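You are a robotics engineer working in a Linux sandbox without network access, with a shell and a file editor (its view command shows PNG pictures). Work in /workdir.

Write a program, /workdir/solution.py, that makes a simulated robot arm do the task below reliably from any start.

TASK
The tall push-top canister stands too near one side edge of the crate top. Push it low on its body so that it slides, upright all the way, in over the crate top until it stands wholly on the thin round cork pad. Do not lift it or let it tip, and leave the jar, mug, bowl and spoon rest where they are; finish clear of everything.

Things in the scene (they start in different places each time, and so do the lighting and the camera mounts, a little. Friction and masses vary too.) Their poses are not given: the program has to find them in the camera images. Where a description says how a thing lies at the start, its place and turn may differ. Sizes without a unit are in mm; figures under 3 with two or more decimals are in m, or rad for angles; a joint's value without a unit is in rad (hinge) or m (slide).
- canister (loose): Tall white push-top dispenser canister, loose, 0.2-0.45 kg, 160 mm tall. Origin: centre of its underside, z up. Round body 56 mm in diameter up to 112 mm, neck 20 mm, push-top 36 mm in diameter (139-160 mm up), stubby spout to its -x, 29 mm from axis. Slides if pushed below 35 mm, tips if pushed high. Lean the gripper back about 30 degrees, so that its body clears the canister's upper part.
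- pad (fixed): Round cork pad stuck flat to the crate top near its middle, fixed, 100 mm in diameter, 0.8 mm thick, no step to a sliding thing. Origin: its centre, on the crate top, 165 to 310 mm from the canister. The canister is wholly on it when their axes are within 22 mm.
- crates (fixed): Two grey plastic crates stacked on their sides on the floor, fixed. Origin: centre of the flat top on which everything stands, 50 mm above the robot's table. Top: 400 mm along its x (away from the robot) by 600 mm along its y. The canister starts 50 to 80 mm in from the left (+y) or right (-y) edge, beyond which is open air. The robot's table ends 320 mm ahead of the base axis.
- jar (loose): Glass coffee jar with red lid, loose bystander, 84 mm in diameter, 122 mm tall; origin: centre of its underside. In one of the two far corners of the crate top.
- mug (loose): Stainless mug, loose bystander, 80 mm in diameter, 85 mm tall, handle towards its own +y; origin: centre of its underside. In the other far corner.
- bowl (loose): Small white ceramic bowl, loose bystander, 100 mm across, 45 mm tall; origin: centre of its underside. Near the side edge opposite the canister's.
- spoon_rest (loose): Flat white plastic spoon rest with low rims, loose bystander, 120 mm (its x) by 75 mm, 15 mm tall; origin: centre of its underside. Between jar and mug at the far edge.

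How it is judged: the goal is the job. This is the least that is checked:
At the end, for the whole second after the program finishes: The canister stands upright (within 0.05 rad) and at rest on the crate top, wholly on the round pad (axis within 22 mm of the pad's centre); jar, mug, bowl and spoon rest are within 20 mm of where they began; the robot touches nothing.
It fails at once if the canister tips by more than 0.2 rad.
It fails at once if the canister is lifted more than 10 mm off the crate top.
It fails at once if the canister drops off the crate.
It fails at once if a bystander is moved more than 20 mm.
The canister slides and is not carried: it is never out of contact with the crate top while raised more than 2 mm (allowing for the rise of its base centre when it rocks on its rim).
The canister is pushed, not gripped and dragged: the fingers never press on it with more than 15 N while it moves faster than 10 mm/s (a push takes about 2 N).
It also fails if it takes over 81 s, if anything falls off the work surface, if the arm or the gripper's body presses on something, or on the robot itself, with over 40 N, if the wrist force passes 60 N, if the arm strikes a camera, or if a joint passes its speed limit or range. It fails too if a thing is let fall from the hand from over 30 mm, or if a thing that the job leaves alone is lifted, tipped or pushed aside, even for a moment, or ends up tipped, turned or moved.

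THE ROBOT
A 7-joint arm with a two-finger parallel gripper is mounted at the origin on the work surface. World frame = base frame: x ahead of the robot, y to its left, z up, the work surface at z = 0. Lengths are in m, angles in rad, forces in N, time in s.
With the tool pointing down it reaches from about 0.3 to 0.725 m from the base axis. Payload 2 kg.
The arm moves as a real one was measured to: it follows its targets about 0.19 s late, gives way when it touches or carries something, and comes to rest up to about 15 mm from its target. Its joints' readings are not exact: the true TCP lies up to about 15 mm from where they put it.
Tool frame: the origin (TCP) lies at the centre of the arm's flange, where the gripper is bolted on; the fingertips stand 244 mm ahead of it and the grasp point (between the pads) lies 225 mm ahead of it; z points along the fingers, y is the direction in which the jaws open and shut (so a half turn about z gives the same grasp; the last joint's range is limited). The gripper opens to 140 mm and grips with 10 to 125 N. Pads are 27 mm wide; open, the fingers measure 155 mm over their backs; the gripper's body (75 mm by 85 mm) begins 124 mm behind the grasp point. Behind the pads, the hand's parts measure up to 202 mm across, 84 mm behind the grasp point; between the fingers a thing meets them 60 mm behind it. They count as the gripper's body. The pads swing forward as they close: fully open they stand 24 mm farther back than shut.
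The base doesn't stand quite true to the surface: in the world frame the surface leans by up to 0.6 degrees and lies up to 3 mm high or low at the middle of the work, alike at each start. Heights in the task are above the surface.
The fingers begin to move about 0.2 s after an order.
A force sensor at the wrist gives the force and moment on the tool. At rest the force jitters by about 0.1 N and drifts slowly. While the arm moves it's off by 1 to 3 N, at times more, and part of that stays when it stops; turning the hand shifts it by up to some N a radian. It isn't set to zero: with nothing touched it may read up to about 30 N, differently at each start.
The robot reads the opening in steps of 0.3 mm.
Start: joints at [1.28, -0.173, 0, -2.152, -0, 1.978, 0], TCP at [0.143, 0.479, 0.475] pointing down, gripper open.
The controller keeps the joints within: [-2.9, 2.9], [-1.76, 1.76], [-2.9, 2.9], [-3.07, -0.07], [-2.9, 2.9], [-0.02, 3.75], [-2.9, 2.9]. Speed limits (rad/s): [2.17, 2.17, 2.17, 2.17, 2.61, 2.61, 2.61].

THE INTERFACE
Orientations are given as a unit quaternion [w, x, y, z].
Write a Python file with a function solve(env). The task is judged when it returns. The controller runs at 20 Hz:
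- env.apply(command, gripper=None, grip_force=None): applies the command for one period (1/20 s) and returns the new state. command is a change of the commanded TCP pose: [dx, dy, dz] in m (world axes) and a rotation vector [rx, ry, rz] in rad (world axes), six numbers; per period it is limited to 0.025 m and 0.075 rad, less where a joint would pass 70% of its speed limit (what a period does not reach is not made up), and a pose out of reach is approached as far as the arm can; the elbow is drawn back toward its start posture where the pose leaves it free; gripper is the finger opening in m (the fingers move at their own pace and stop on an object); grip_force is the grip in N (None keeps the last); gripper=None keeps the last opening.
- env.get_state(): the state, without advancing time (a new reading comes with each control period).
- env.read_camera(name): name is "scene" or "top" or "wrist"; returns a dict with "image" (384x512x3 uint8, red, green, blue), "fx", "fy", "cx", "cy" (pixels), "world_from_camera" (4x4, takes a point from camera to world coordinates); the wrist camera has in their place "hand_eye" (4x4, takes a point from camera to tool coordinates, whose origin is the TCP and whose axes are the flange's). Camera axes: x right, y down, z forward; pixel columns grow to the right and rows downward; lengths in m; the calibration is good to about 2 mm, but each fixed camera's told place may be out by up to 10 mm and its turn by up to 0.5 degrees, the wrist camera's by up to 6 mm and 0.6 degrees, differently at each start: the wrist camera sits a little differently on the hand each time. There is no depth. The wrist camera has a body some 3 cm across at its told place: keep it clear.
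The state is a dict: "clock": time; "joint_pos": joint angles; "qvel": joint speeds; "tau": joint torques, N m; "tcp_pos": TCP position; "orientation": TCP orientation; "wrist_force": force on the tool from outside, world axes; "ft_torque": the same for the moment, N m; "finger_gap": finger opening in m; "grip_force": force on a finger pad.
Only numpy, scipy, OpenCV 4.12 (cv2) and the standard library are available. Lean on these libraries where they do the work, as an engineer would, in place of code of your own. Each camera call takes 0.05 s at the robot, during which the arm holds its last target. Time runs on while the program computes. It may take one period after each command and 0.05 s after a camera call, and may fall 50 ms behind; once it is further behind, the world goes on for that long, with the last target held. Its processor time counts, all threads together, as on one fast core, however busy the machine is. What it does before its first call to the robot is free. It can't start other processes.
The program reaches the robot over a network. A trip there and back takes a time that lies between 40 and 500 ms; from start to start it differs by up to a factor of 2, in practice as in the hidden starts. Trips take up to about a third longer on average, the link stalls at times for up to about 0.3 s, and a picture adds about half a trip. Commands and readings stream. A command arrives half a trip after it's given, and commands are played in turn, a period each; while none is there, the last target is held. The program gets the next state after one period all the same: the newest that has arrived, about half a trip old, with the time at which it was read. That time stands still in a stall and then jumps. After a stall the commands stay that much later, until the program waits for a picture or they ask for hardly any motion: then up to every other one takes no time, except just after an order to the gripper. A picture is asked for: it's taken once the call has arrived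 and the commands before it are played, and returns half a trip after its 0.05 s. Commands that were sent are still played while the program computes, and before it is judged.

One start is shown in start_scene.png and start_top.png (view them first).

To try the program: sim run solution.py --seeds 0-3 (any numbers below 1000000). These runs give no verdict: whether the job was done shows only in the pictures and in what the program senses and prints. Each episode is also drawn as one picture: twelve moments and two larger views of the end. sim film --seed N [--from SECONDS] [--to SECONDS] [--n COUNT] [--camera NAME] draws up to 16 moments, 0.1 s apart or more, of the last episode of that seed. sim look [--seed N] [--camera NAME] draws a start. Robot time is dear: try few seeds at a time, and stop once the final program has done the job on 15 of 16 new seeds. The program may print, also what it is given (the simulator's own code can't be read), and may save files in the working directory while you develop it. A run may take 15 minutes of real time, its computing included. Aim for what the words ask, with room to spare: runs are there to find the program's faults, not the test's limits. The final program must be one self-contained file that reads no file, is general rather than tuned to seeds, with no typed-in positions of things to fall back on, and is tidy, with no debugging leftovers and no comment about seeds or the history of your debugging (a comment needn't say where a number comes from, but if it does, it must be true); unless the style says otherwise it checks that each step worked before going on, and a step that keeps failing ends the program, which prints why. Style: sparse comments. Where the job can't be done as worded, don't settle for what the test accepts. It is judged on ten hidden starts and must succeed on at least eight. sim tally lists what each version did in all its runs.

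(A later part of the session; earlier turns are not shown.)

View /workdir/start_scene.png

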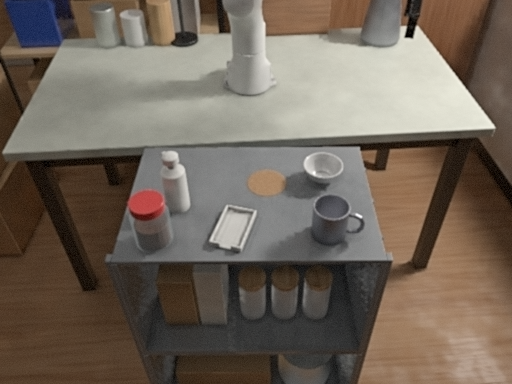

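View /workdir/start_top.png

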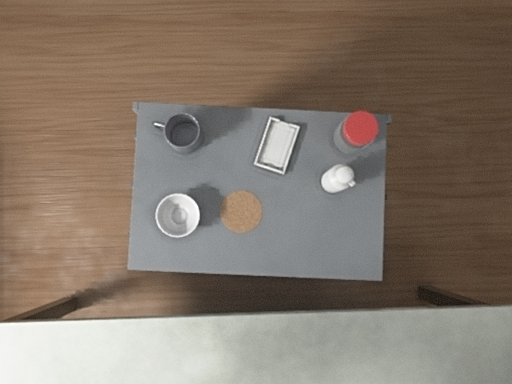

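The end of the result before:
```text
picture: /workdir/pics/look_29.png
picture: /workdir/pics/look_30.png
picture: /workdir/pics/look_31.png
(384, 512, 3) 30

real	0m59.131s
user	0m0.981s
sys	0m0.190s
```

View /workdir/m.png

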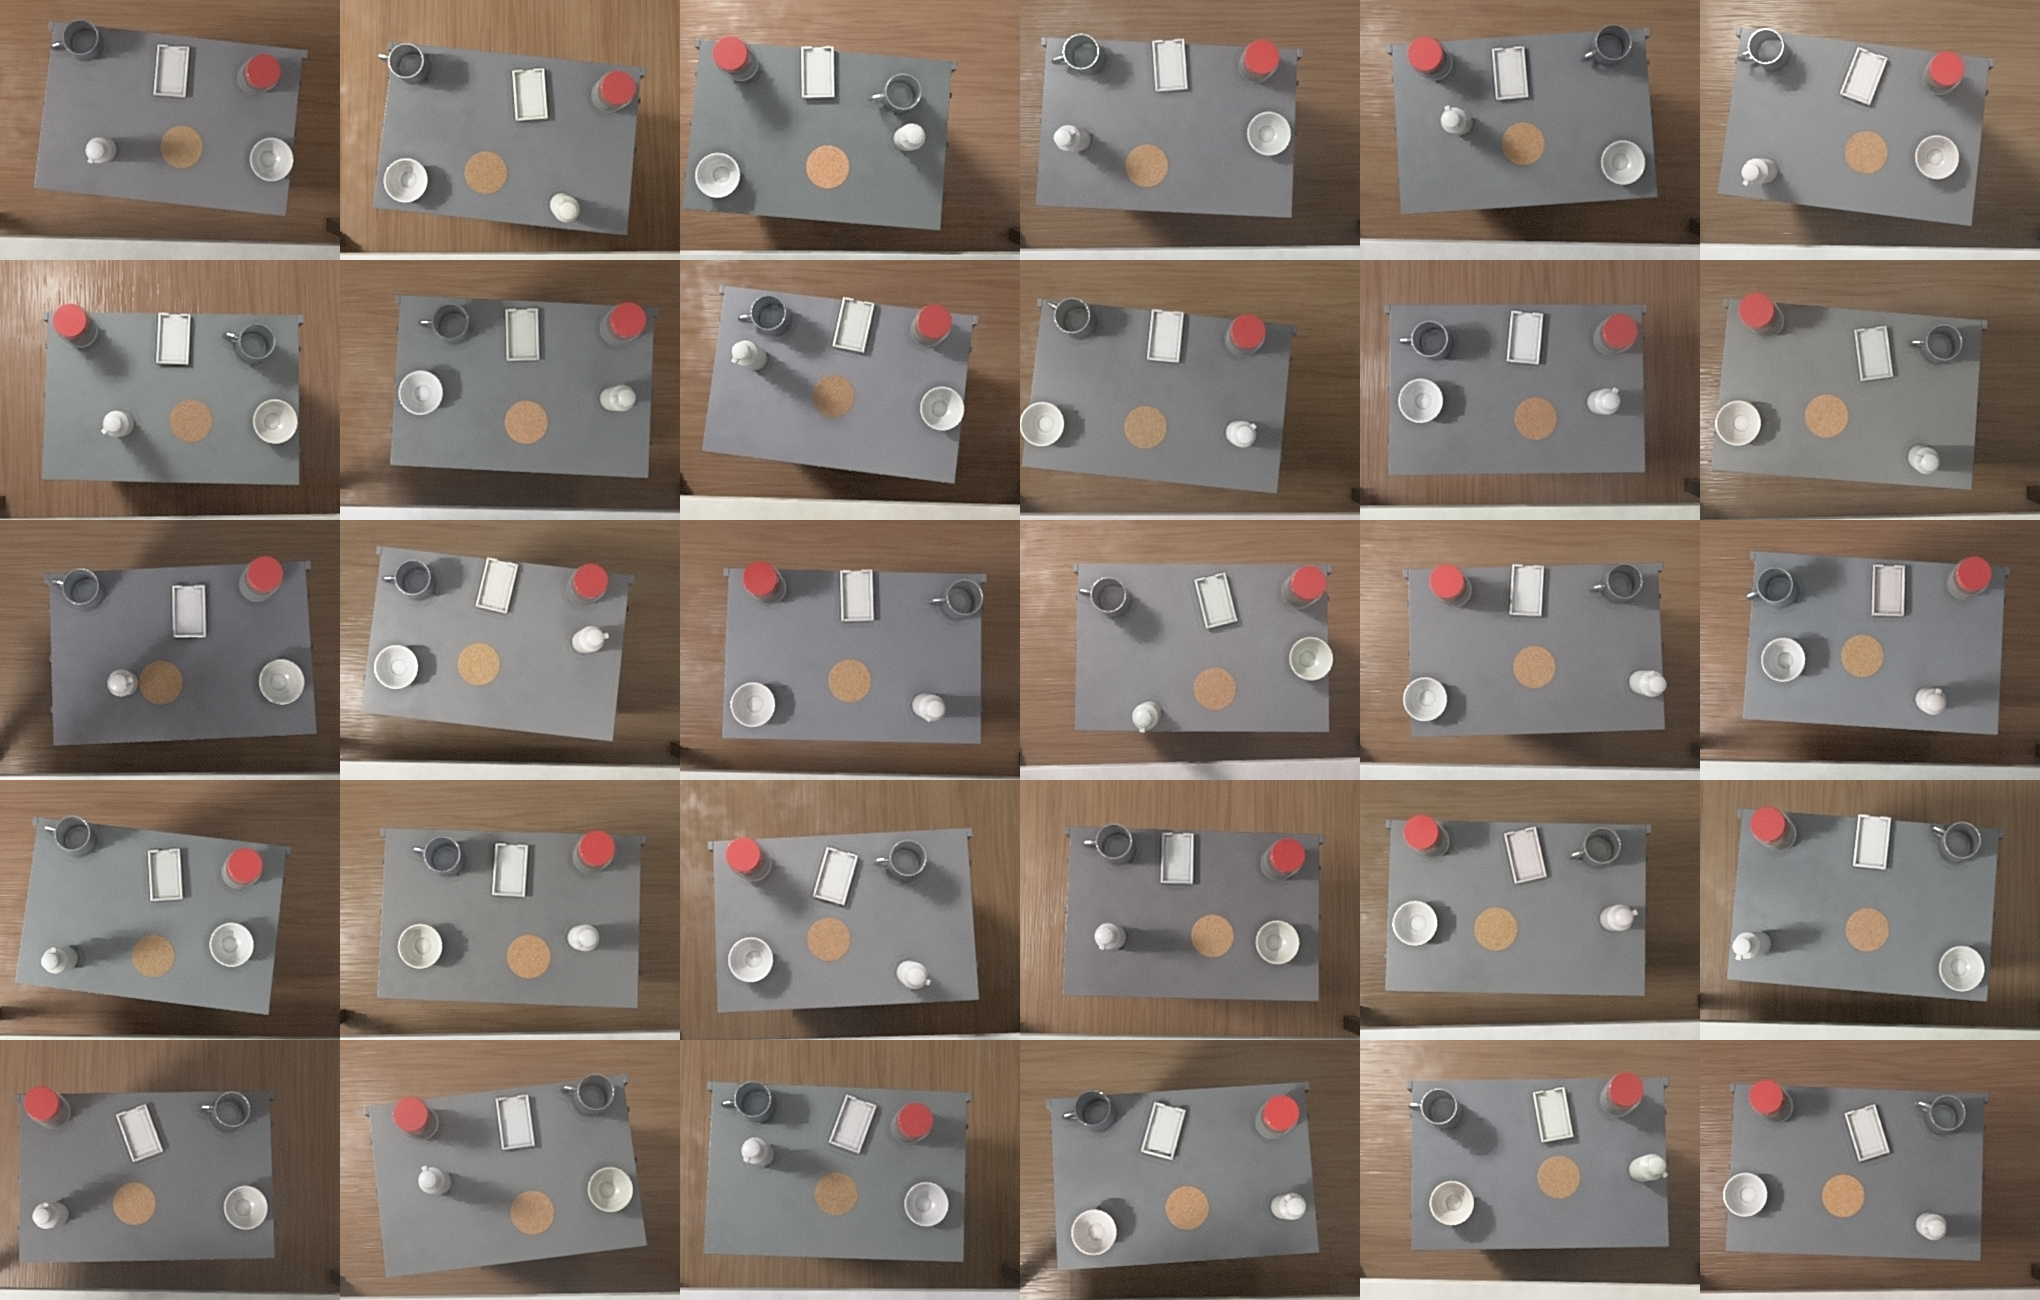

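```bash
cd /workdir; cat > p1.py <<'E'
"""Slide the canister onto the cork pad, nested low between two half-open fingertips."""
from dataclasses import dataclass

import cv2
import numpy as np
from scipy import ndimage, optimize
from scipy.spatial.transform import Rotation

cv2.setNumThreads(1)

CRATE_Z = 0.05
UP = np.array([0.0, 0.0, 1.0])


class Failure(Exception):
    pass


# ---------------------------------------------------------------- vision

def rings(*profile):
    a = np.linspace(0, 2 * np.pi, 48, endpoint=False)
    return np.vstack([np.c_[r * np.cos(a), r * np.sin(a), np.full(a.size, z)] for r, z in profile])


def tray(yaw):
    corners = [(x, y, z) for x in (-0.06, 0.06) for y in (-0.0375, 0.0375) for z in (0, 0.015)]
    return Rotation.from_euler("z", yaw).apply(corners)


# Shapes are lists of convex parts.
PAD = [rings((0.05, 0.0008))]
CANISTER = [rings((0.028, 0), (0.028, 0.112)), rings((0.018, 0.139), (0.018, 0.16))]
JAR_LID = [rings((0.042, 0.105), (0.042, 0.122))]
MUG = [rings((0.04, 0), (0.04, 0.085))]
BOWL = [rings((0.025, 0), (0.05, 0.045))]


class View:
    """One picture, with its camera's pose in the world."""

    def __init__(self, shot, pose):
        self.R, self.origin = pose[:3, :3], pose[:3, 3].copy()
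        self.focal = np.array([shot["fx"], shot["fy"]])
        self.centre = np.array([shot["cx"], shot["cy"]])
        self.rgb = cv2.GaussianBlur(shot["image"].astype(np.float32), (0, 0), 0.8)
        r, g, b = np.moveaxis(np.log(self.rgb + 8), 2, 0)
        self.planes = {"light": (r + g + b) / 3, "warm": r - b, "red": r - g}

    def project(self, points):
        c = (points - self.origin) @ self.R
        return c[..., :2] / c[..., 2:] * self.focal + self.centre

    def on_plane(self, pixels, z):
        rays = np.c_[(pixels - self.centre) / self.focal, np.ones(len(pixels))] @ self.R.T
        return self.origin + rays * (z - self.origin[2]) / rays[:, 2:]

    def sample(self, plane, pixels):
        xy = pixels.astype(np.float32).reshape(-1, pixels.shape[-2], 2)
        values = cv2.remap(self.planes[plane], xy, None, cv2.INTER_LINEAR, borderMode=cv2.BORDER_REPLICATE)
        return values.reshape(pixels.shape[:-1])

    def outline(self, shape, at, count=64):
        """Points of the shape's silhouette, relative to `at`, and their outward image normals."""
        hulls = []
        for part in shape:
            px = self.project(part + at).astype(np.float32)
            order = cv2.convexHull(px, returnPoints=False).ravel()
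            order = np.r_[order, order[0]]
            arc = np.r_[0, np.cumsum(np.linalg.norm(np.diff(px[order], axis=0), axis=1))]
            hulls.append((part[order], px[order], arc))
        step = sum(arc[-1] for _, _, arc in hulls) / count
        points, normals = [], []
        for k, (corners, px, arc) in enumerate(hulls):
            for s in np.arange(step / 2, arc[-1], step):
                i = np.searchsorted(arc, s) - 1
                t = (s - arc[i]) / (arc[i + 1] - arc[i])
                d = px[i + 1] - px[i]
                where = tuple(map(float, px[i] + t * d))
                if all(cv2.pointPolygonTest(h[1], where, True) < -2 for j, h in enumerate(hulls) if j != k):
                    points.append(corners[i] + t * (corners[i + 1] - corners[i]))
                    normals.append(np.array([d[1], -d[0]]) / np.linalg.norm(d))
        return np.array(points), np.array(normals)

    def contrast(self, plane, outline, places, span, signed=True):
        """Mean soft-limited step from outside to inside the outline, for each place."""
        points, normals = outline
        px = self.project(places[:, None] + points)
        step = self.sample(plane, px - span * normals) - self.sample(plane, px + span * normals)
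        step = step / (0.15 + np.abs(step))
        return (np.maximum(step, -0.1) if signed else np.abs(step)).mean(axis=1)


def grid(centre, half, step):
    xs, ys = (np.arange(-h, h + step / 2, step) for h in np.broadcast_to(half, 2))
    return centre + np.stack(np.meshgrid(xs, ys, [0.0]), axis=-1).reshape(-1, 3)


def match(views, shape, plane, places, signed=True):
    """The place where the shape's outline fits best in all views, and the score there."""
    total = np.zeros(len(places))
    _, cells = np.unique(np.floor(places[:, :2] / 0.15) @ [1, 100], return_inverse=True)
    for cell in range(cells.max() + 1):
        mine = places[cells == cell]
        for view in views:
            total[cells == cell] += view.contrast(plane, view.outline(shape, mine.mean(axis=0), 48), mine, 2.0, signed)
    best = np.argmax(total)
    return places[best], total[best] / len(views)


def refine(views, shape, plane, guess, half=0.008, signed=True):
    for step, span in ((0.002, 1.5), (0.0005, 1.0)):
        places = grid(guess, half, step)
        score = np.mean([v.contrast(plane, v.outline(shape, guess), places, span, signed) for v in views], axis=0)
        guess, half = places[np.argmax(score)], 0.003
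    return guess, score.max()


@dataclass
class Layout:
    crate: np.ndarray
    pad: np.ndarray
    canister: np.ndarray
    bystanders: list

    def inset(self, points):
        """How far each point lies inside the crate top's edges."""
        return np.array([cv2.pointPolygonTest(self.crate, (float(p[0]), float(p[1])), True) for p in points])


def find_crate(top):
    """Corners of the grey region that has the crate top's size."""
    grey = (np.abs(top.planes["warm"]) < 0.2).astype(np.uint8)
    grey = cv2.morphologyEx(grey, cv2.MORPH_OPEN, np.ones((7, 7), np.uint8))
    fits = []
    for contour in cv2.findContours(grey, cv2.RETR_EXTERNAL, cv2.CHAIN_APPROX_NONE)[0]:
        centre, size, angle = cv2.minAreaRect(top.on_plane(contour[:, 0], CRATE_Z)[:, :2].astype(np.float32))
        true_size = (0.4, 0.6) if size[0] < size[1] else (0.6, 0.4)
        fits.append((np.abs(np.subtract(size, true_size)).max(), (centre, true_size, angle)))
    error, box = min(fits, default=(np.inf, None))
    if error > 0.1:
        raise Failure("the crate top is not to be seen")
    return cv2.boxPoints(box)


def survey(top, scene):
    crate = find_crate(top)
    layout = Layout(crate, None, None, [])
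    places = grid(np.r_[crate.mean(axis=0), CRATE_Z], np.ptp(crate, axis=0) / 2, 0.005)
    places = places[layout.inset(places) > 0]

    # The pad is the common mark that brings the two cameras into agreement.
    seen, score = match([top], PAD, "warm", places[layout.inset(places) > 0.06])
    pads = [refine([v], PAD, "warm", seen, half)[0] for v, half in ((top, 0.008), (scene, 0.05))]
    if score < 0.3:
        raise Failure("the pad is not to be seen")
    layout.pad = 0.7 * pads[0] + 0.3 * pads[1]
    for view, pad in zip((top, scene), pads):
        view.origin += layout.pad - pad
    places = places[np.linalg.norm(places - layout.pad, axis=1) > 0.02]
    print('pad', round(score,2), np.round(pads[0]-pads[1],4), end=' ')

    wanted = (("jar", [JAR_LID], "red", 0.042, 0.122),
              ("bowl", [BOWL], "light", 0.05, 0.045),
              ("spoon rest", [[tray(a)] for a in np.arange(-0.6, 0.61, 0.15)], "light", 0.071, 0.015),
              ("canister", [CANISTER], "light", 0.028, 0.16),
              ("mug", [MUG], "light", 0.04, 0.085))
    for name, shapes, plane, radius, height in wanted:
        views = [top] if name == "spoon rest" else [top, scene]
        signed = name != "mug"
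        (at, score), shape = max(((match(views, s, plane, places, signed), s) for s in shapes), key=lambda m: m[0][1])
        print(name, round(score,2), end=' ')
        if score < 0.2:
            raise Failure(f"the {name} is not to be seen")
        at = refine(views, shape, plane, at, signed=signed)[0]
        places = places[np.linalg.norm(places - at, axis=1) > min(radius, 0.04) + 0.025]
        if name == "canister":
            layout.canister = at
        else:
            layout.bystanders.append((at, radius, height))
    return layout
E
cat > tp.py <<'E'
import pickle,glob,time,sys
from p1 import *
D=[pickle.load(open(f,'rb')) for f in sorted(glob.glob('d/g_*.pkl'))]
def draw(im,v,L):
    for sh,at in [(PAD,L.pad),(CANISTER,L.canister)]+[(s,b[0]) for s,b in zip((JAR_LID,BOWL,[tray(0)],MUG),L.bystanders)]:
        p,n=v.outline(sh,at,32)
        for q in v.project(p+at): cv2.circle(im,tuple(np.round(q*2+.5).astype(int)),1,(0,255,0),-1)
    cv2.polylines(im,[np.round(v.project(np.c_[L.crate,[.05]*4])*2).astype(np.int32)],True,(255,0,0))
if __name__=='__main__':
  out=[]
  for d in D:
    t=time.process_time()
    V=[View(d[n],d[n]['world_from_camera']) for n in ('top','scene')]
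    L=survey(*V); print(round(time.process_time()-t,2),L.canister.round(3),L.pad.round(3))
    for n,v in zip(('top','scene'),V):
        im=cv2.resize(d[n]['image'][:,:,::-1],None,fx=2,fy=2); draw(im,v,L); out.append(im[170:630,180:860])
  cv2.imwrite('m.png',np.vstack([np.hstack(out[i:i+4]) for i in range(0,len(out),4)]))
E
OMP_NUM_THREADS=1 python3 tp.py
```

View /workdir/m.png

```text
pad 0.65 [ 0.023  -0.0005  0.    ] jar 0.66 bowl 0.58 spoon rest 0.78 canister 0.53 mug 0.51 1.05 [0.565 0.134 0.05 ] [0.574 0.025 0.05 ]
pad 0.68 [-0.0175  0.015   0.    ] jar 0.65 bowl 0.81 spoon rest 0.7 canister 0.52 mug 0.57 1.04 [ 0.481 -0.161  0.05 ] [0.531 0.038 0.05 ]
pad 0.65 [ 0.0055 -0.006   0.    ] jar 0.61 bowl 0.66 spoon rest 0.74 canister 0.45 mug 0.56 1.01 [0.542 0.244 0.05 ] [0.557 0.011 0.05 ]
pad 0.65 [0.002 0.007 0.   ] jar 0.65 bowl 0.76 spoon rest 0.8 canister 0.55 mug 0.57 0.96 [0.58  0.138 0.05 ] [0.517 0.023 0.05 ]
pad 0.66 [-0.006  -0.0055  0.    ] jar 0.61 bowl 0.63 spoon rest 0.76 canister 0.51 mug 0.58 1.04 [ 0.474 -0.238  0.05 ] [ 0.511 -0.04   0.05 ]
pad 0.67 [0.007 0.003 0.   ] jar 0.66 bowl 0.7 spoon rest 0.81 canister 0.46 mug 0.53 0.77 [0.592 0.252 0.05 ] [ 0.552 -0.005  0.05 ]
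pad 0.65 [-0.0075 -0.0025  0.    ] jar 0.65 bowl 0.67 spoon rest 0.65 canister 0.53 mug 0.59 0.98 [ 0.55  -0.259  0.05 ] [ 0.58  -0.005  0.05 ]
pad 0.64 [ 0.006  -0.0095  0.    ] jar 0.68 bowl 0.59 spoon rest 0.79 canister 0.44 mug 0.6 0.98 [0.52  0.171 0.05 ] [0.533 0.082 0.05 ]
pad 0.64 [ 0.0125 -0.      0.    ] jar 0.58 bowl 0.67 spoon rest 0.75 canister 0.52 mug 0.55 0.98 [ 0.513 -0.247  0.05 ] [0.571 0.02  0.05 ]
pad 0.66 [-0.016  -0.0015  0.    ] jar 0.62 bowl 0.67 spoon rest 0.75 canister 0.31 mug 0.57 1.0 [ 0.73  -0.205  0.05 ] [0.574 0.031 0.05 ]
```

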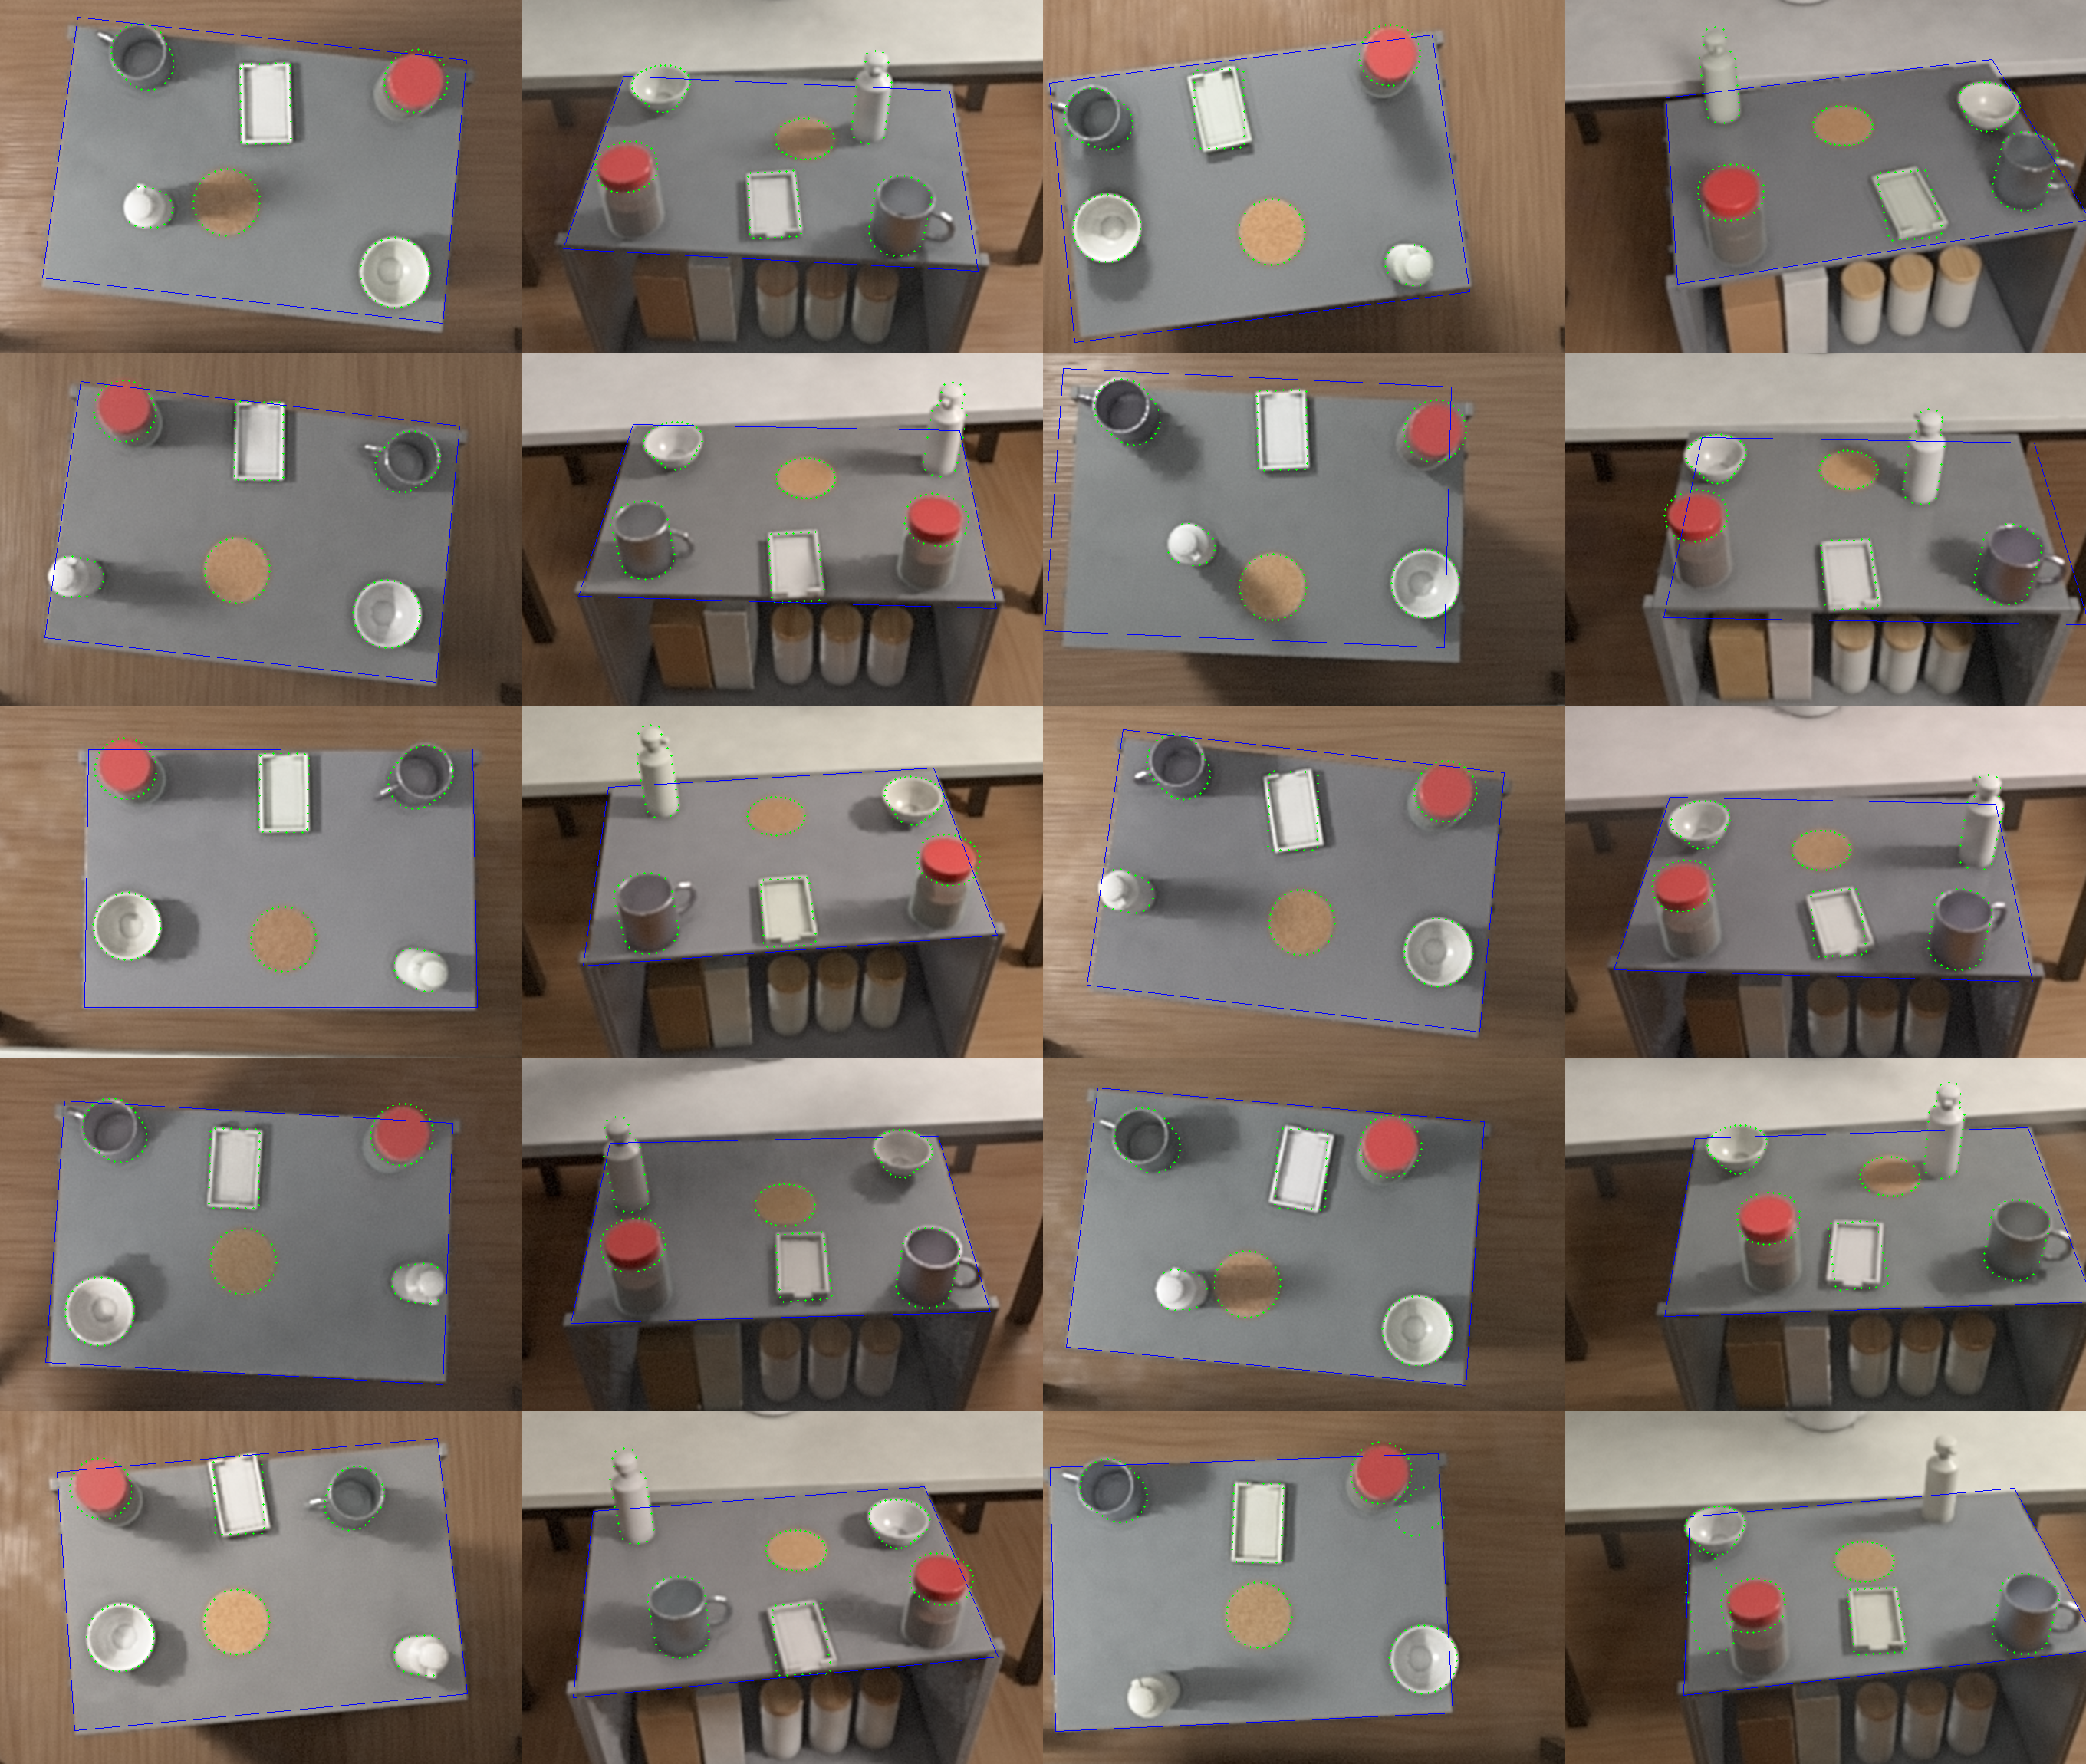

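```bash
cd /workdir; python3 - <<'E'
s=open('p1.py').read()
s=s[:s.index('def match(')]
s=s.replace('''def tray(yaw):
    corners = [(x, y, z) for x in (-0.06, 0.06) for y in (-0.0375, 0.0375) for z in (0, 0.015)]
    return Rotation.from_euler("z", yaw).apply(corners)
''','''def box(length, width, height, yaw):
    corners = [(x * length, y * width, z) for x in (-0.5, 0.5) for y in (-0.5, 0.5) for z in (0, height)]
    return Rotation.from_euler("z", yaw).apply(corners)
''').replace('rings((0.042, 0.105), (0.042, 0.122))','rings((0.039, 0.105), (0.039, 0.122))')
s=s.replace('"warm": r - b,','"warm": r - b, "cool": b - r,')
s+='''def match(view, shape, plane, places, span=2.0, signed=True):
    """Score and position of the shape's best fit among the places."""
    score = np.zeros(len(places))
    cells = np.floor((places[:, :2] - places[0, :2]) / 0.15) @ [1, 100]
    for cell in np.unique(cells):
        mine = places[cells == cell]
        score[cells == cell] = view.contrast(plane, view.outline(shape, mine.mean(axis=0)), mine, span, signed)
    b=np.argmax(score); far=np.linalg.norm(places-places[b],axis=1)>.04
    match.second=score[far].max() if far.any() else 0
    return score.max(), places[np.argmax(score)]


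def refine(view, shape, plane, guess, half=0.008, signed=True):
    _, guess = match(view, shape, plane, grid(guess, half, 0.0015), 1.5, signed)
    return match(view, shape, plane, grid(guess, 0.002, 0.0004), 1.0, signed)


@dataclass
class Layout:
    crate: np.ndarray
    pad: np.ndarray
    canister: np.ndarray
    bystanders: list

    def inset(self, points):
        """How far each point lies inside the crate top's edges."""
        return np.array([cv2.pointPolygonTest(self.crate, (float(p[0]), float(p[1])), True) for p in points])


def find_crate(top):
    """Corners of the crate top: a grey rectangle of known size on the brown floor."""
    grey = cv2.erode((np.abs(top.planes["warm"]) < 0.2).astype(np.uint8), np.ones((15, 15), np.uint8))
    count, _, _, centroids = cv2.connectedComponentsWithStats(grey)
    middle = min(centroids[1:count], key=lambda c: np.linalg.norm(c - top.centre), default=top.centre)
    places = grid(top.on_plane(middle[None], CRATE_Z)[0], 0.08, 0.006)
    shapes = [box(0.4, 0.6, 0, yaw) for yaw in np.arange(-0.3, 0.31, 0.025)]
    (score, at), shape = max(((match(top, [s], "cool", places, 3.0), s) for s in shapes), key=lambda m: m[0][0])
    print('crate',round(score,2),end=' ')
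    if score < 0.25:
        raise Failure("the crate top is not to be seen")
    return cv2.convexHull((shape + at)[:, :2].astype(np.float32))[:, 0]


def survey(top):
    layout = Layout(find_crate(top), None, None, [])
    places = grid(np.r_[layout.crate.mean(axis=0), CRATE_Z], np.ptp(layout.crate, axis=0) / 2, 0.005)
    places = places[layout.inset(places) > 0.01]
    wanted = (("jar", [JAR_LID], "red", 0.042, 0.122),
              ("pad", [PAD], "warm", 0, 0),
              ("bowl", [BOWL], "light", 0.05, 0.045),
              ("spoon rest", [[box(0.12, 0.075, 0.015, a)] for a in np.arange(-0.75, 0.76, 0.15)], "light", 0.071, 0.015),
              ("canister", [CANISTER], "light", 0.028, 0.16),
              ("mug", [MUG], "light", 0.04, 0.085))
    for name, shapes, plane, radius, height in wanted:
        signed = name != "mug"
        (score, at), shape = max(((match(top, s, plane, places, signed=signed), s) for s in shapes), key=lambda m: m[0][0])
        print(name, round(score,2),round(match.second,2), end=' | ')
        if score < 0.25:
            raise Failure(f"the {name} is not to be seen")
        at = refine(top, shape, plane, at, signed=signed)[1]
        places = places[np.linalg.norm(places - at, axis=1) > min(radius, 0.05) + 0.025]
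        if name in ("pad", "canister"):
            setattr(layout, name, at)
        else:
            layout.bystanders.append((at, radius, height))
    return layout
'''
open('p1.py','w').write(s)
E
cat > tp.py <<'E'
import pickle,glob,time,sys,importlib
M=importlib.import_module(sys.argv[1]); globals().update({k:v for k,v in vars(M).items() if k[0]!='_'})
D=[pickle.load(open(f,'rb'))['top'] for f in sorted(glob.glob('d/g_*.pkl'))]
for f in [f'pics/look_{i}.png' for i in range(2,32)]+['start_top.png']:
    D.append(dict(D[0],image=cv2.imread(f)[:,:,::-1].copy()))
def draw(im,v,L):
    for sh,at,c in [(PAD,L.pad,(255,0,0)),(CANISTER,L.canister,(0,0,255))]+[([rings((b[1],b[2]))],b[0],(0,255,0)) for b in L.bystanders]:
        p,n=v.outline(sh,at,32)
        for q in v.project(p+at): cv2.circle(im,tuple(np.round(q).astype(int)),1,c,-1)
    cv2.polylines(im,[np.round(v.project(np.c_[L.crate,[.05]*4])).astype(np.int32)],True,(255,0,0))
out=[];Ls=[]
for i,d in enumerate(D):
    t=time.process_time(); print(i,end=' ')
    v=View(d,d['world_from_camera'])
    L=survey(v); print(round(time.process_time()-t,2)); Ls.append(vars(L))
    im=d['image'][:,:,::-1].copy(); draw(im,v,L); out.append(im[80:320,100:420])
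pickle.dump(Ls,open('layouts.pkl','wb'))
out.append(out[0]*0)
cv2.imwrite('m.png',np.vstack([np.hstack(out[i:i+6]) for i in range(0,len(out),6)]))
E
OMP_NUM_THREADS=1 python3 tp.py p1
```

View /workdir/m.png

```text
0 crate 0.64 jar 0.73 0.32 | pad 0.65 0.17 | bowl 0.78 0.33 | spoon rest 0.78 0.22 | canister 0.63 0.34 | mug 0.56 0.38 | 1.43
1 crate 0.68 jar 0.72 0.33 | pad 0.68 0.16 | bowl 0.82 0.35 | spoon rest 0.67 0.25 | canister 0.71 0.35 | mug 0.61 0.45 | 1.45
2 crate 0.62 jar 0.7 0.3 | pad 0.65 0.1 | bowl 0.77 0.36 | spoon rest 0.81 0.23 | canister 0.63 0.35 | mug 0.58 0.37 | 1.3
3 crate 0.6 jar 0.71 0.3 | pad 0.65 0.12 | bowl 0.79 0.37 | spoon rest 0.8 0.25 | canister 0.67 0.34 | mug 0.68 0.58 | 1.22
4 crate 0.66 jar 0.7 0.32 | pad 0.67 0.2 | bowl 0.7 0.36 | spoon rest 0.77 0.24 | canister 0.73 0.34 | mug 0.57 0.39 | 1.0
5 crate 0.63 jar 0.71 0.32 | pad 0.67 0.15 | bowl 0.79 0.36 | spoon rest 0.81 0.2 | canister 0.55 0.28 | mug 0.61 0.41 | 1.24
6 crate 0.63 jar 0.71 0.28 | pad 0.64 0.21 | bowl 0.75 0.35 | spoon rest 0.7 0.23 | canister 0.73 0.34 | mug 0.55 0.35 | 1.01
7 crate 0.67 jar 0.74 0.34 | pad 0.64 0.19 | bowl 0.78 0.34 | spoon rest 0.79 0.24 | canister 0.67 0.31 | mug 0.62 0.42 | 1.12
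8 crate 0.65 jar 0.68 0.29 | pad 0.64 0.11 | bowl 0.77 0.43 | spoon rest 0.79 0.28 | canister 0.74 0.37 | mug 0.61 0.45 | 1.04
9 crate 0.65 jar 0.72 0.3 | pad 0.66 0.16 | bowl 0.77 0.31 | spoon rest 0.69 0.22 | canister 0.52 0.35 | mug 0.57 0.44 | 1.12
10 crate 0.64 jar 0.7 0.31 | pad 0.63 0.1 | bowl 0.78 0.34 | spoon rest 0.73 0.22 | canister 0.62 0.25 | mug 0.54 0.38 | 1.04
11 crate 0.64 jar 0.68 0.36 | pad 0.65 0.15 | bowl 0.76 0.34 | spoon rest 0.74 0.24 | canister 0.72 0.31 | mug 0.6 0.47 | 0.88
12 crate 0.65 jar 0.68 0.36 | pad 0.66 0.12 | bowl 0.78 0.36 | spoon rest 0.76 0.23 | canister 0.77 0.51 | mug 0.58 0.38 | 0.89
13 crate 0.57 jar 0.69 0.31 | pad 0.64 0.1 | bowl 0.8 0.35 | spoon rest 0.68 0.22 | canister 0.47 0.33 | mug 0.61 0.53 | 0.85
14 crate 0.66 jar 0.71 0.34 | pad 0.68 0.16 | bowl 0.81 0.41 | spoon rest 0.74 0.27 | canister 0.61 0.33 | mug 0.56 0.42 | 1.05
15 crate 0.18 
Traceback (most recent call last):
  File "/workdir/tp.py", line 15, in <module>
    L=survey(v); print(round(time.process_time()-t,2)); Ls.append(vars(L))
  File "/workdir/p1.py", line 143, in survey
    layout = Layout(find_crate(top), None, None, [])
                    ~~~~~~~~~~^^^^^
  File "/workdir/p1.py", line 138, in find_crate
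    raise Failure("the crate top is not to be seen")
p1.Failure: the crate top is not to be seen
```

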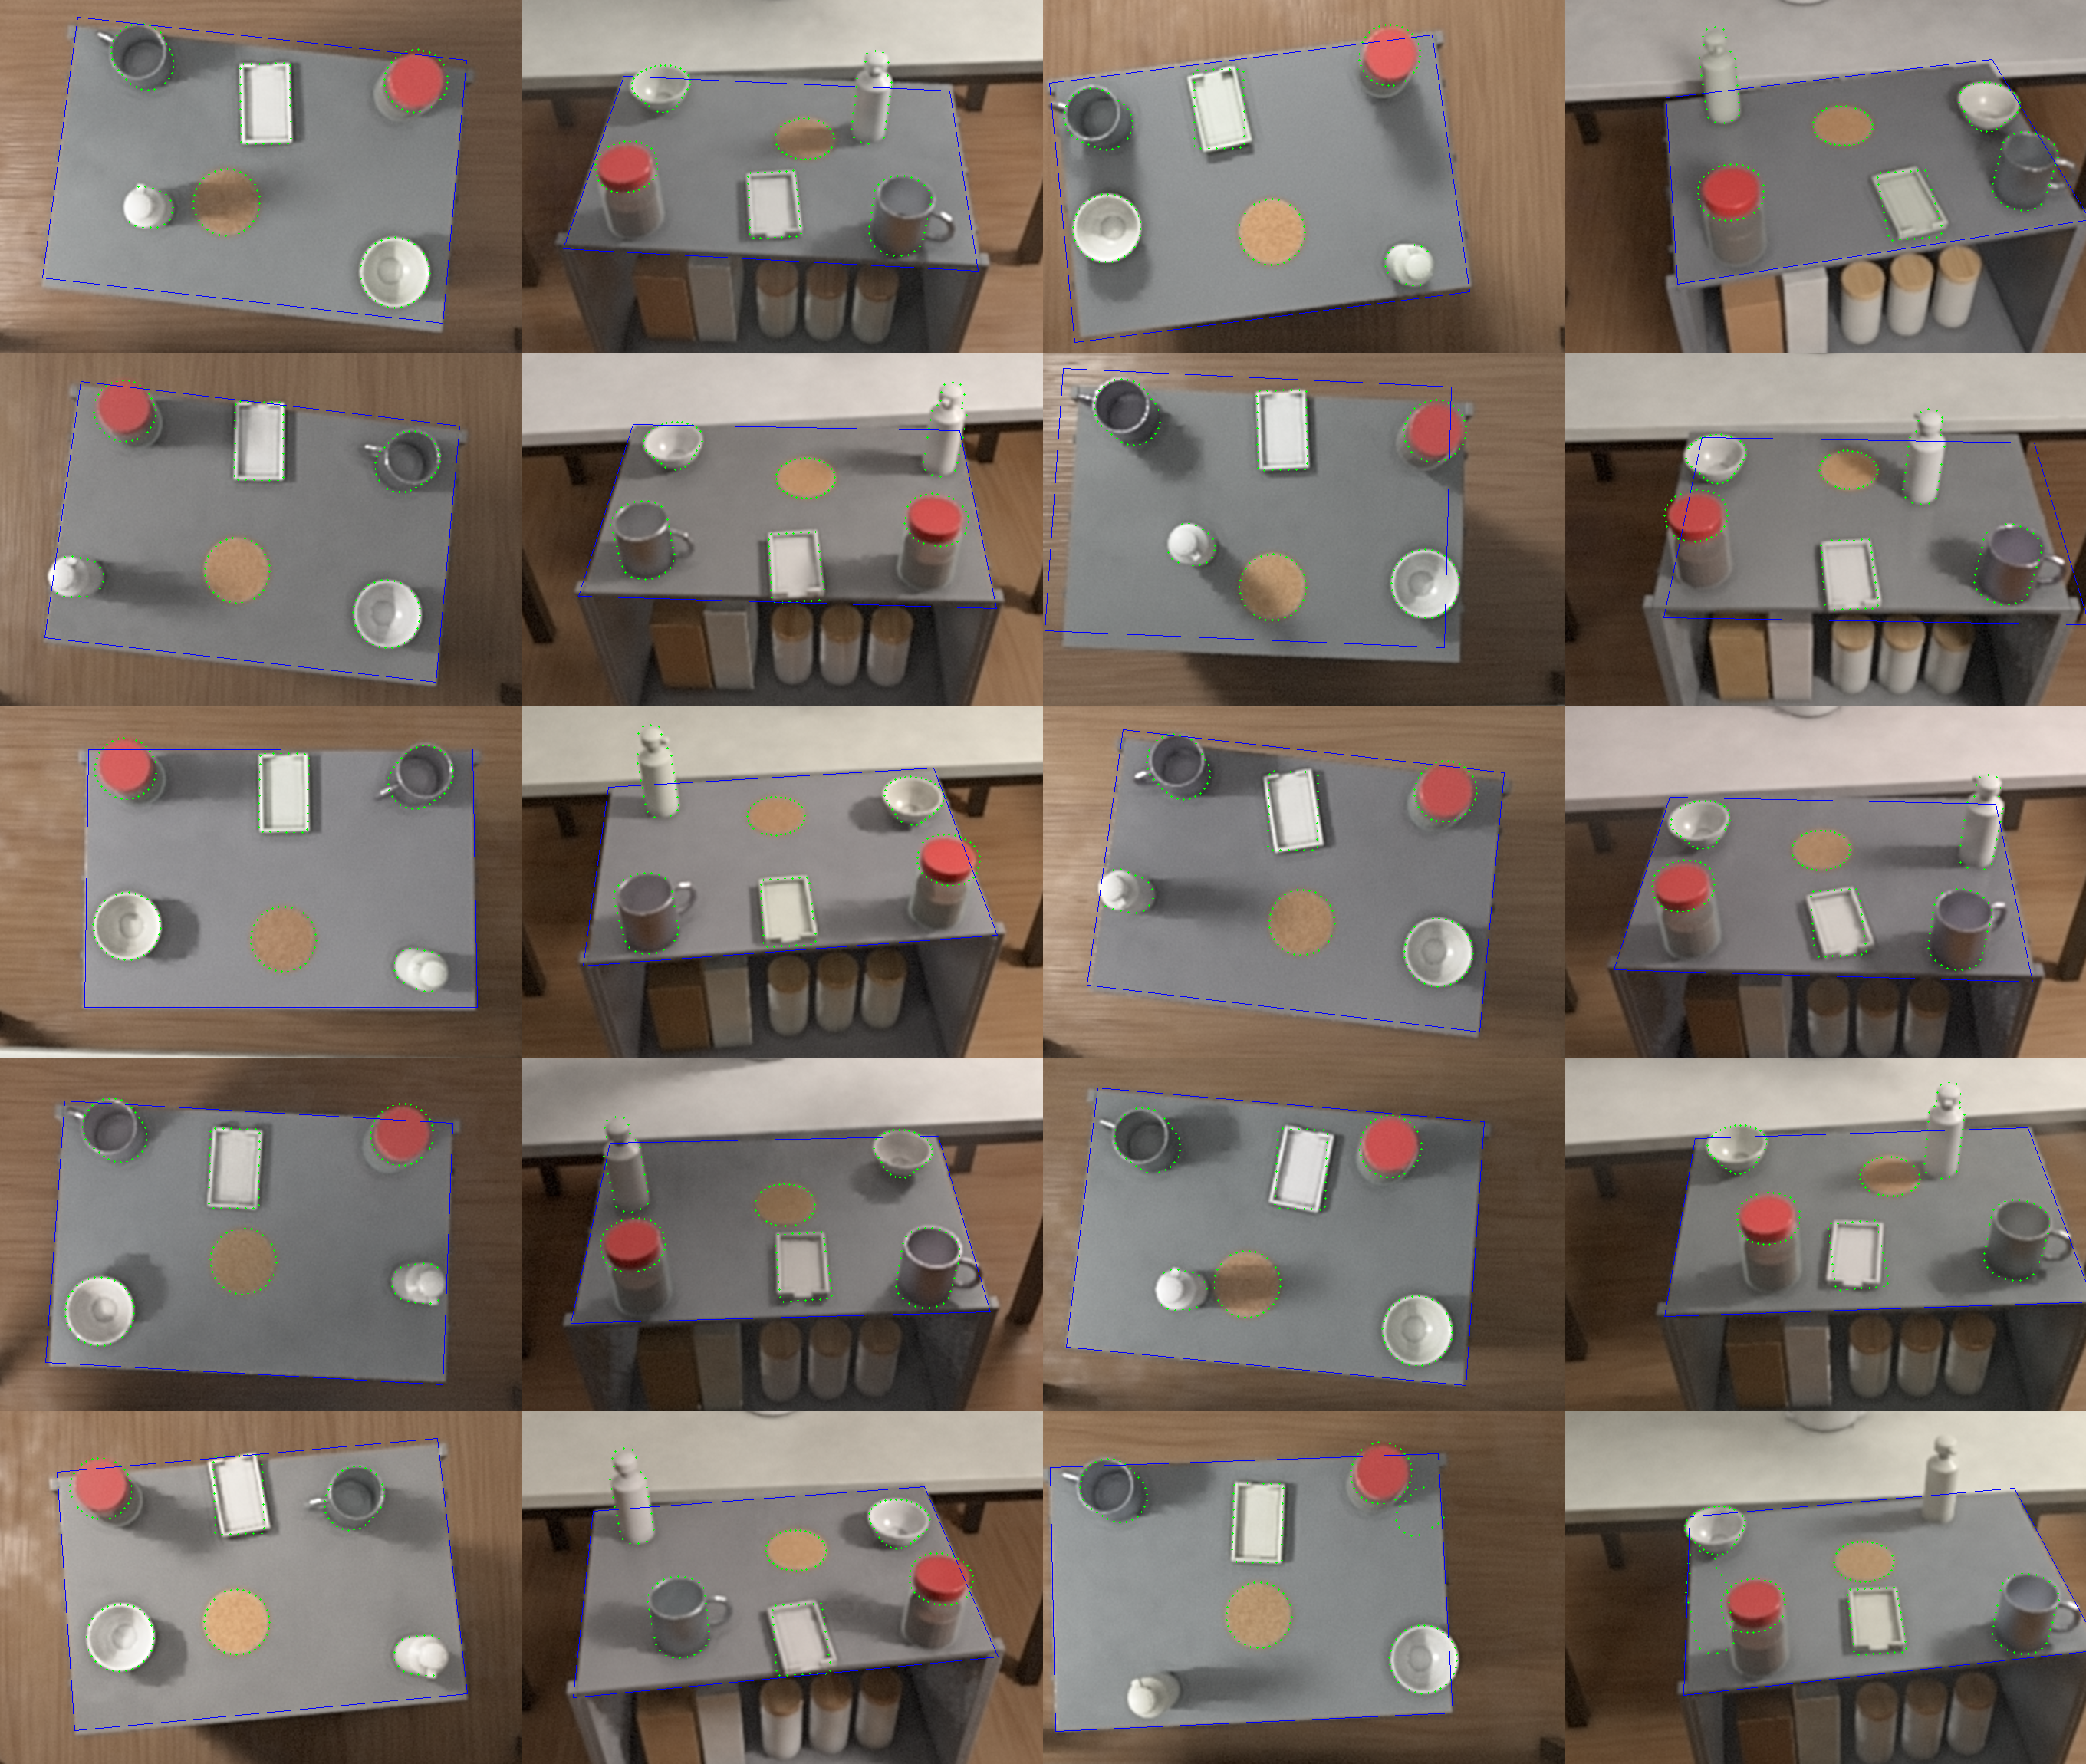

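```bash
cd /workdir; python3 - <<'E'
import pickle,glob,cv2,numpy as np
from p1 import *
D=[pickle.load(open(f,'rb')) for f in sorted(glob.glob('d/g_*.pkl'))]
o=[]
for d in D:
    v=View(d['top'],d['top']['world_from_camera']);L=survey(v);print()
    s=View(d['scene'],d['scene']['world_from_camera'])
    col=[]
    for vv,n in ((v,'top'),(s,'scene')):
      for at in (L.canister+[0,0,.08],L.bystanders[3][0]+[0,0,.04]):
        c=vv.project(at); col.append(cv2.resize(cv2.getRectSubPix(d[n]['image'][:,:,::-1].copy(),(70,70),tuple(c)),(210,210),interpolation=cv2.INTER_CUBIC))
    o.append(np.vstack(col))
cv2.imwrite('m.png',np.hstack(o))
E
```

View /workdir/m.png

```text
crate 0.64 jar 0.73 0.32 | pad 0.65 0.17 | bowl 0.78 0.33 | spoon rest 0.78 0.22 | canister 0.63 0.34 | mug 0.56 0.38 | 
crate 0.68 jar 0.72 0.33 | pad 0.68 0.16 | bowl 0.82 0.35 | spoon rest 0.67 0.25 | canister 0.71 0.35 | mug 0.61 0.45 | 
crate 0.62 jar 0.7 0.3 | pad 0.65 0.1 | bowl 0.77 0.36 | spoon rest 0.81 0.23 | canister 0.63 0.35 | mug 0.58 0.37 | 
crate 0.6 jar 0.71 0.3 | pad 0.65 0.12 | bowl 0.79 0.37 | spoon rest 0.8 0.25 | canister 0.67 0.34 | mug 0.68 0.58 | 
crate 0.66 jar 0.7 0.32 | pad 0.67 0.2 | bowl 0.7 0.36 | spoon rest 0.77 0.24 | canister 0.73 0.34 | mug 0.57 0.39 | 
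crate 0.63 jar 0.71 0.32 | pad 0.67 0.15 | bowl 0.79 0.36 | spoon rest 0.81 0.2 | canister 0.55 0.28 | mug 0.61 0.41 | 
crate 0.63 jar 0.71 0.28 | pad 0.64 0.21 | bowl 0.75 0.35 | spoon rest 0.7 0.23 | canister 0.73 0.34 | mug 0.55 0.35 | 
crate 0.67 jar 0.74 0.34 | pad 0.64 0.19 | bowl 0.78 0.34 | spoon rest 0.79 0.24 | canister 0.67 0.31 | mug 0.62 0.42 | 
crate 0.65 jar 0.68 0.29 | pad 0.64 0.11 | bowl 0.77 0.43 | spoon rest 0.79 0.28 | canister 0.74 0.37 | mug 0.61 0.45 | 
crate 0.65 jar 0.72 0.3 | pad 0.66 0.16 | bowl 0.77 0.31 | spoon rest 0.69 0.22 | canister 0.52 0.35 | mug 0.57 0.44 |
```

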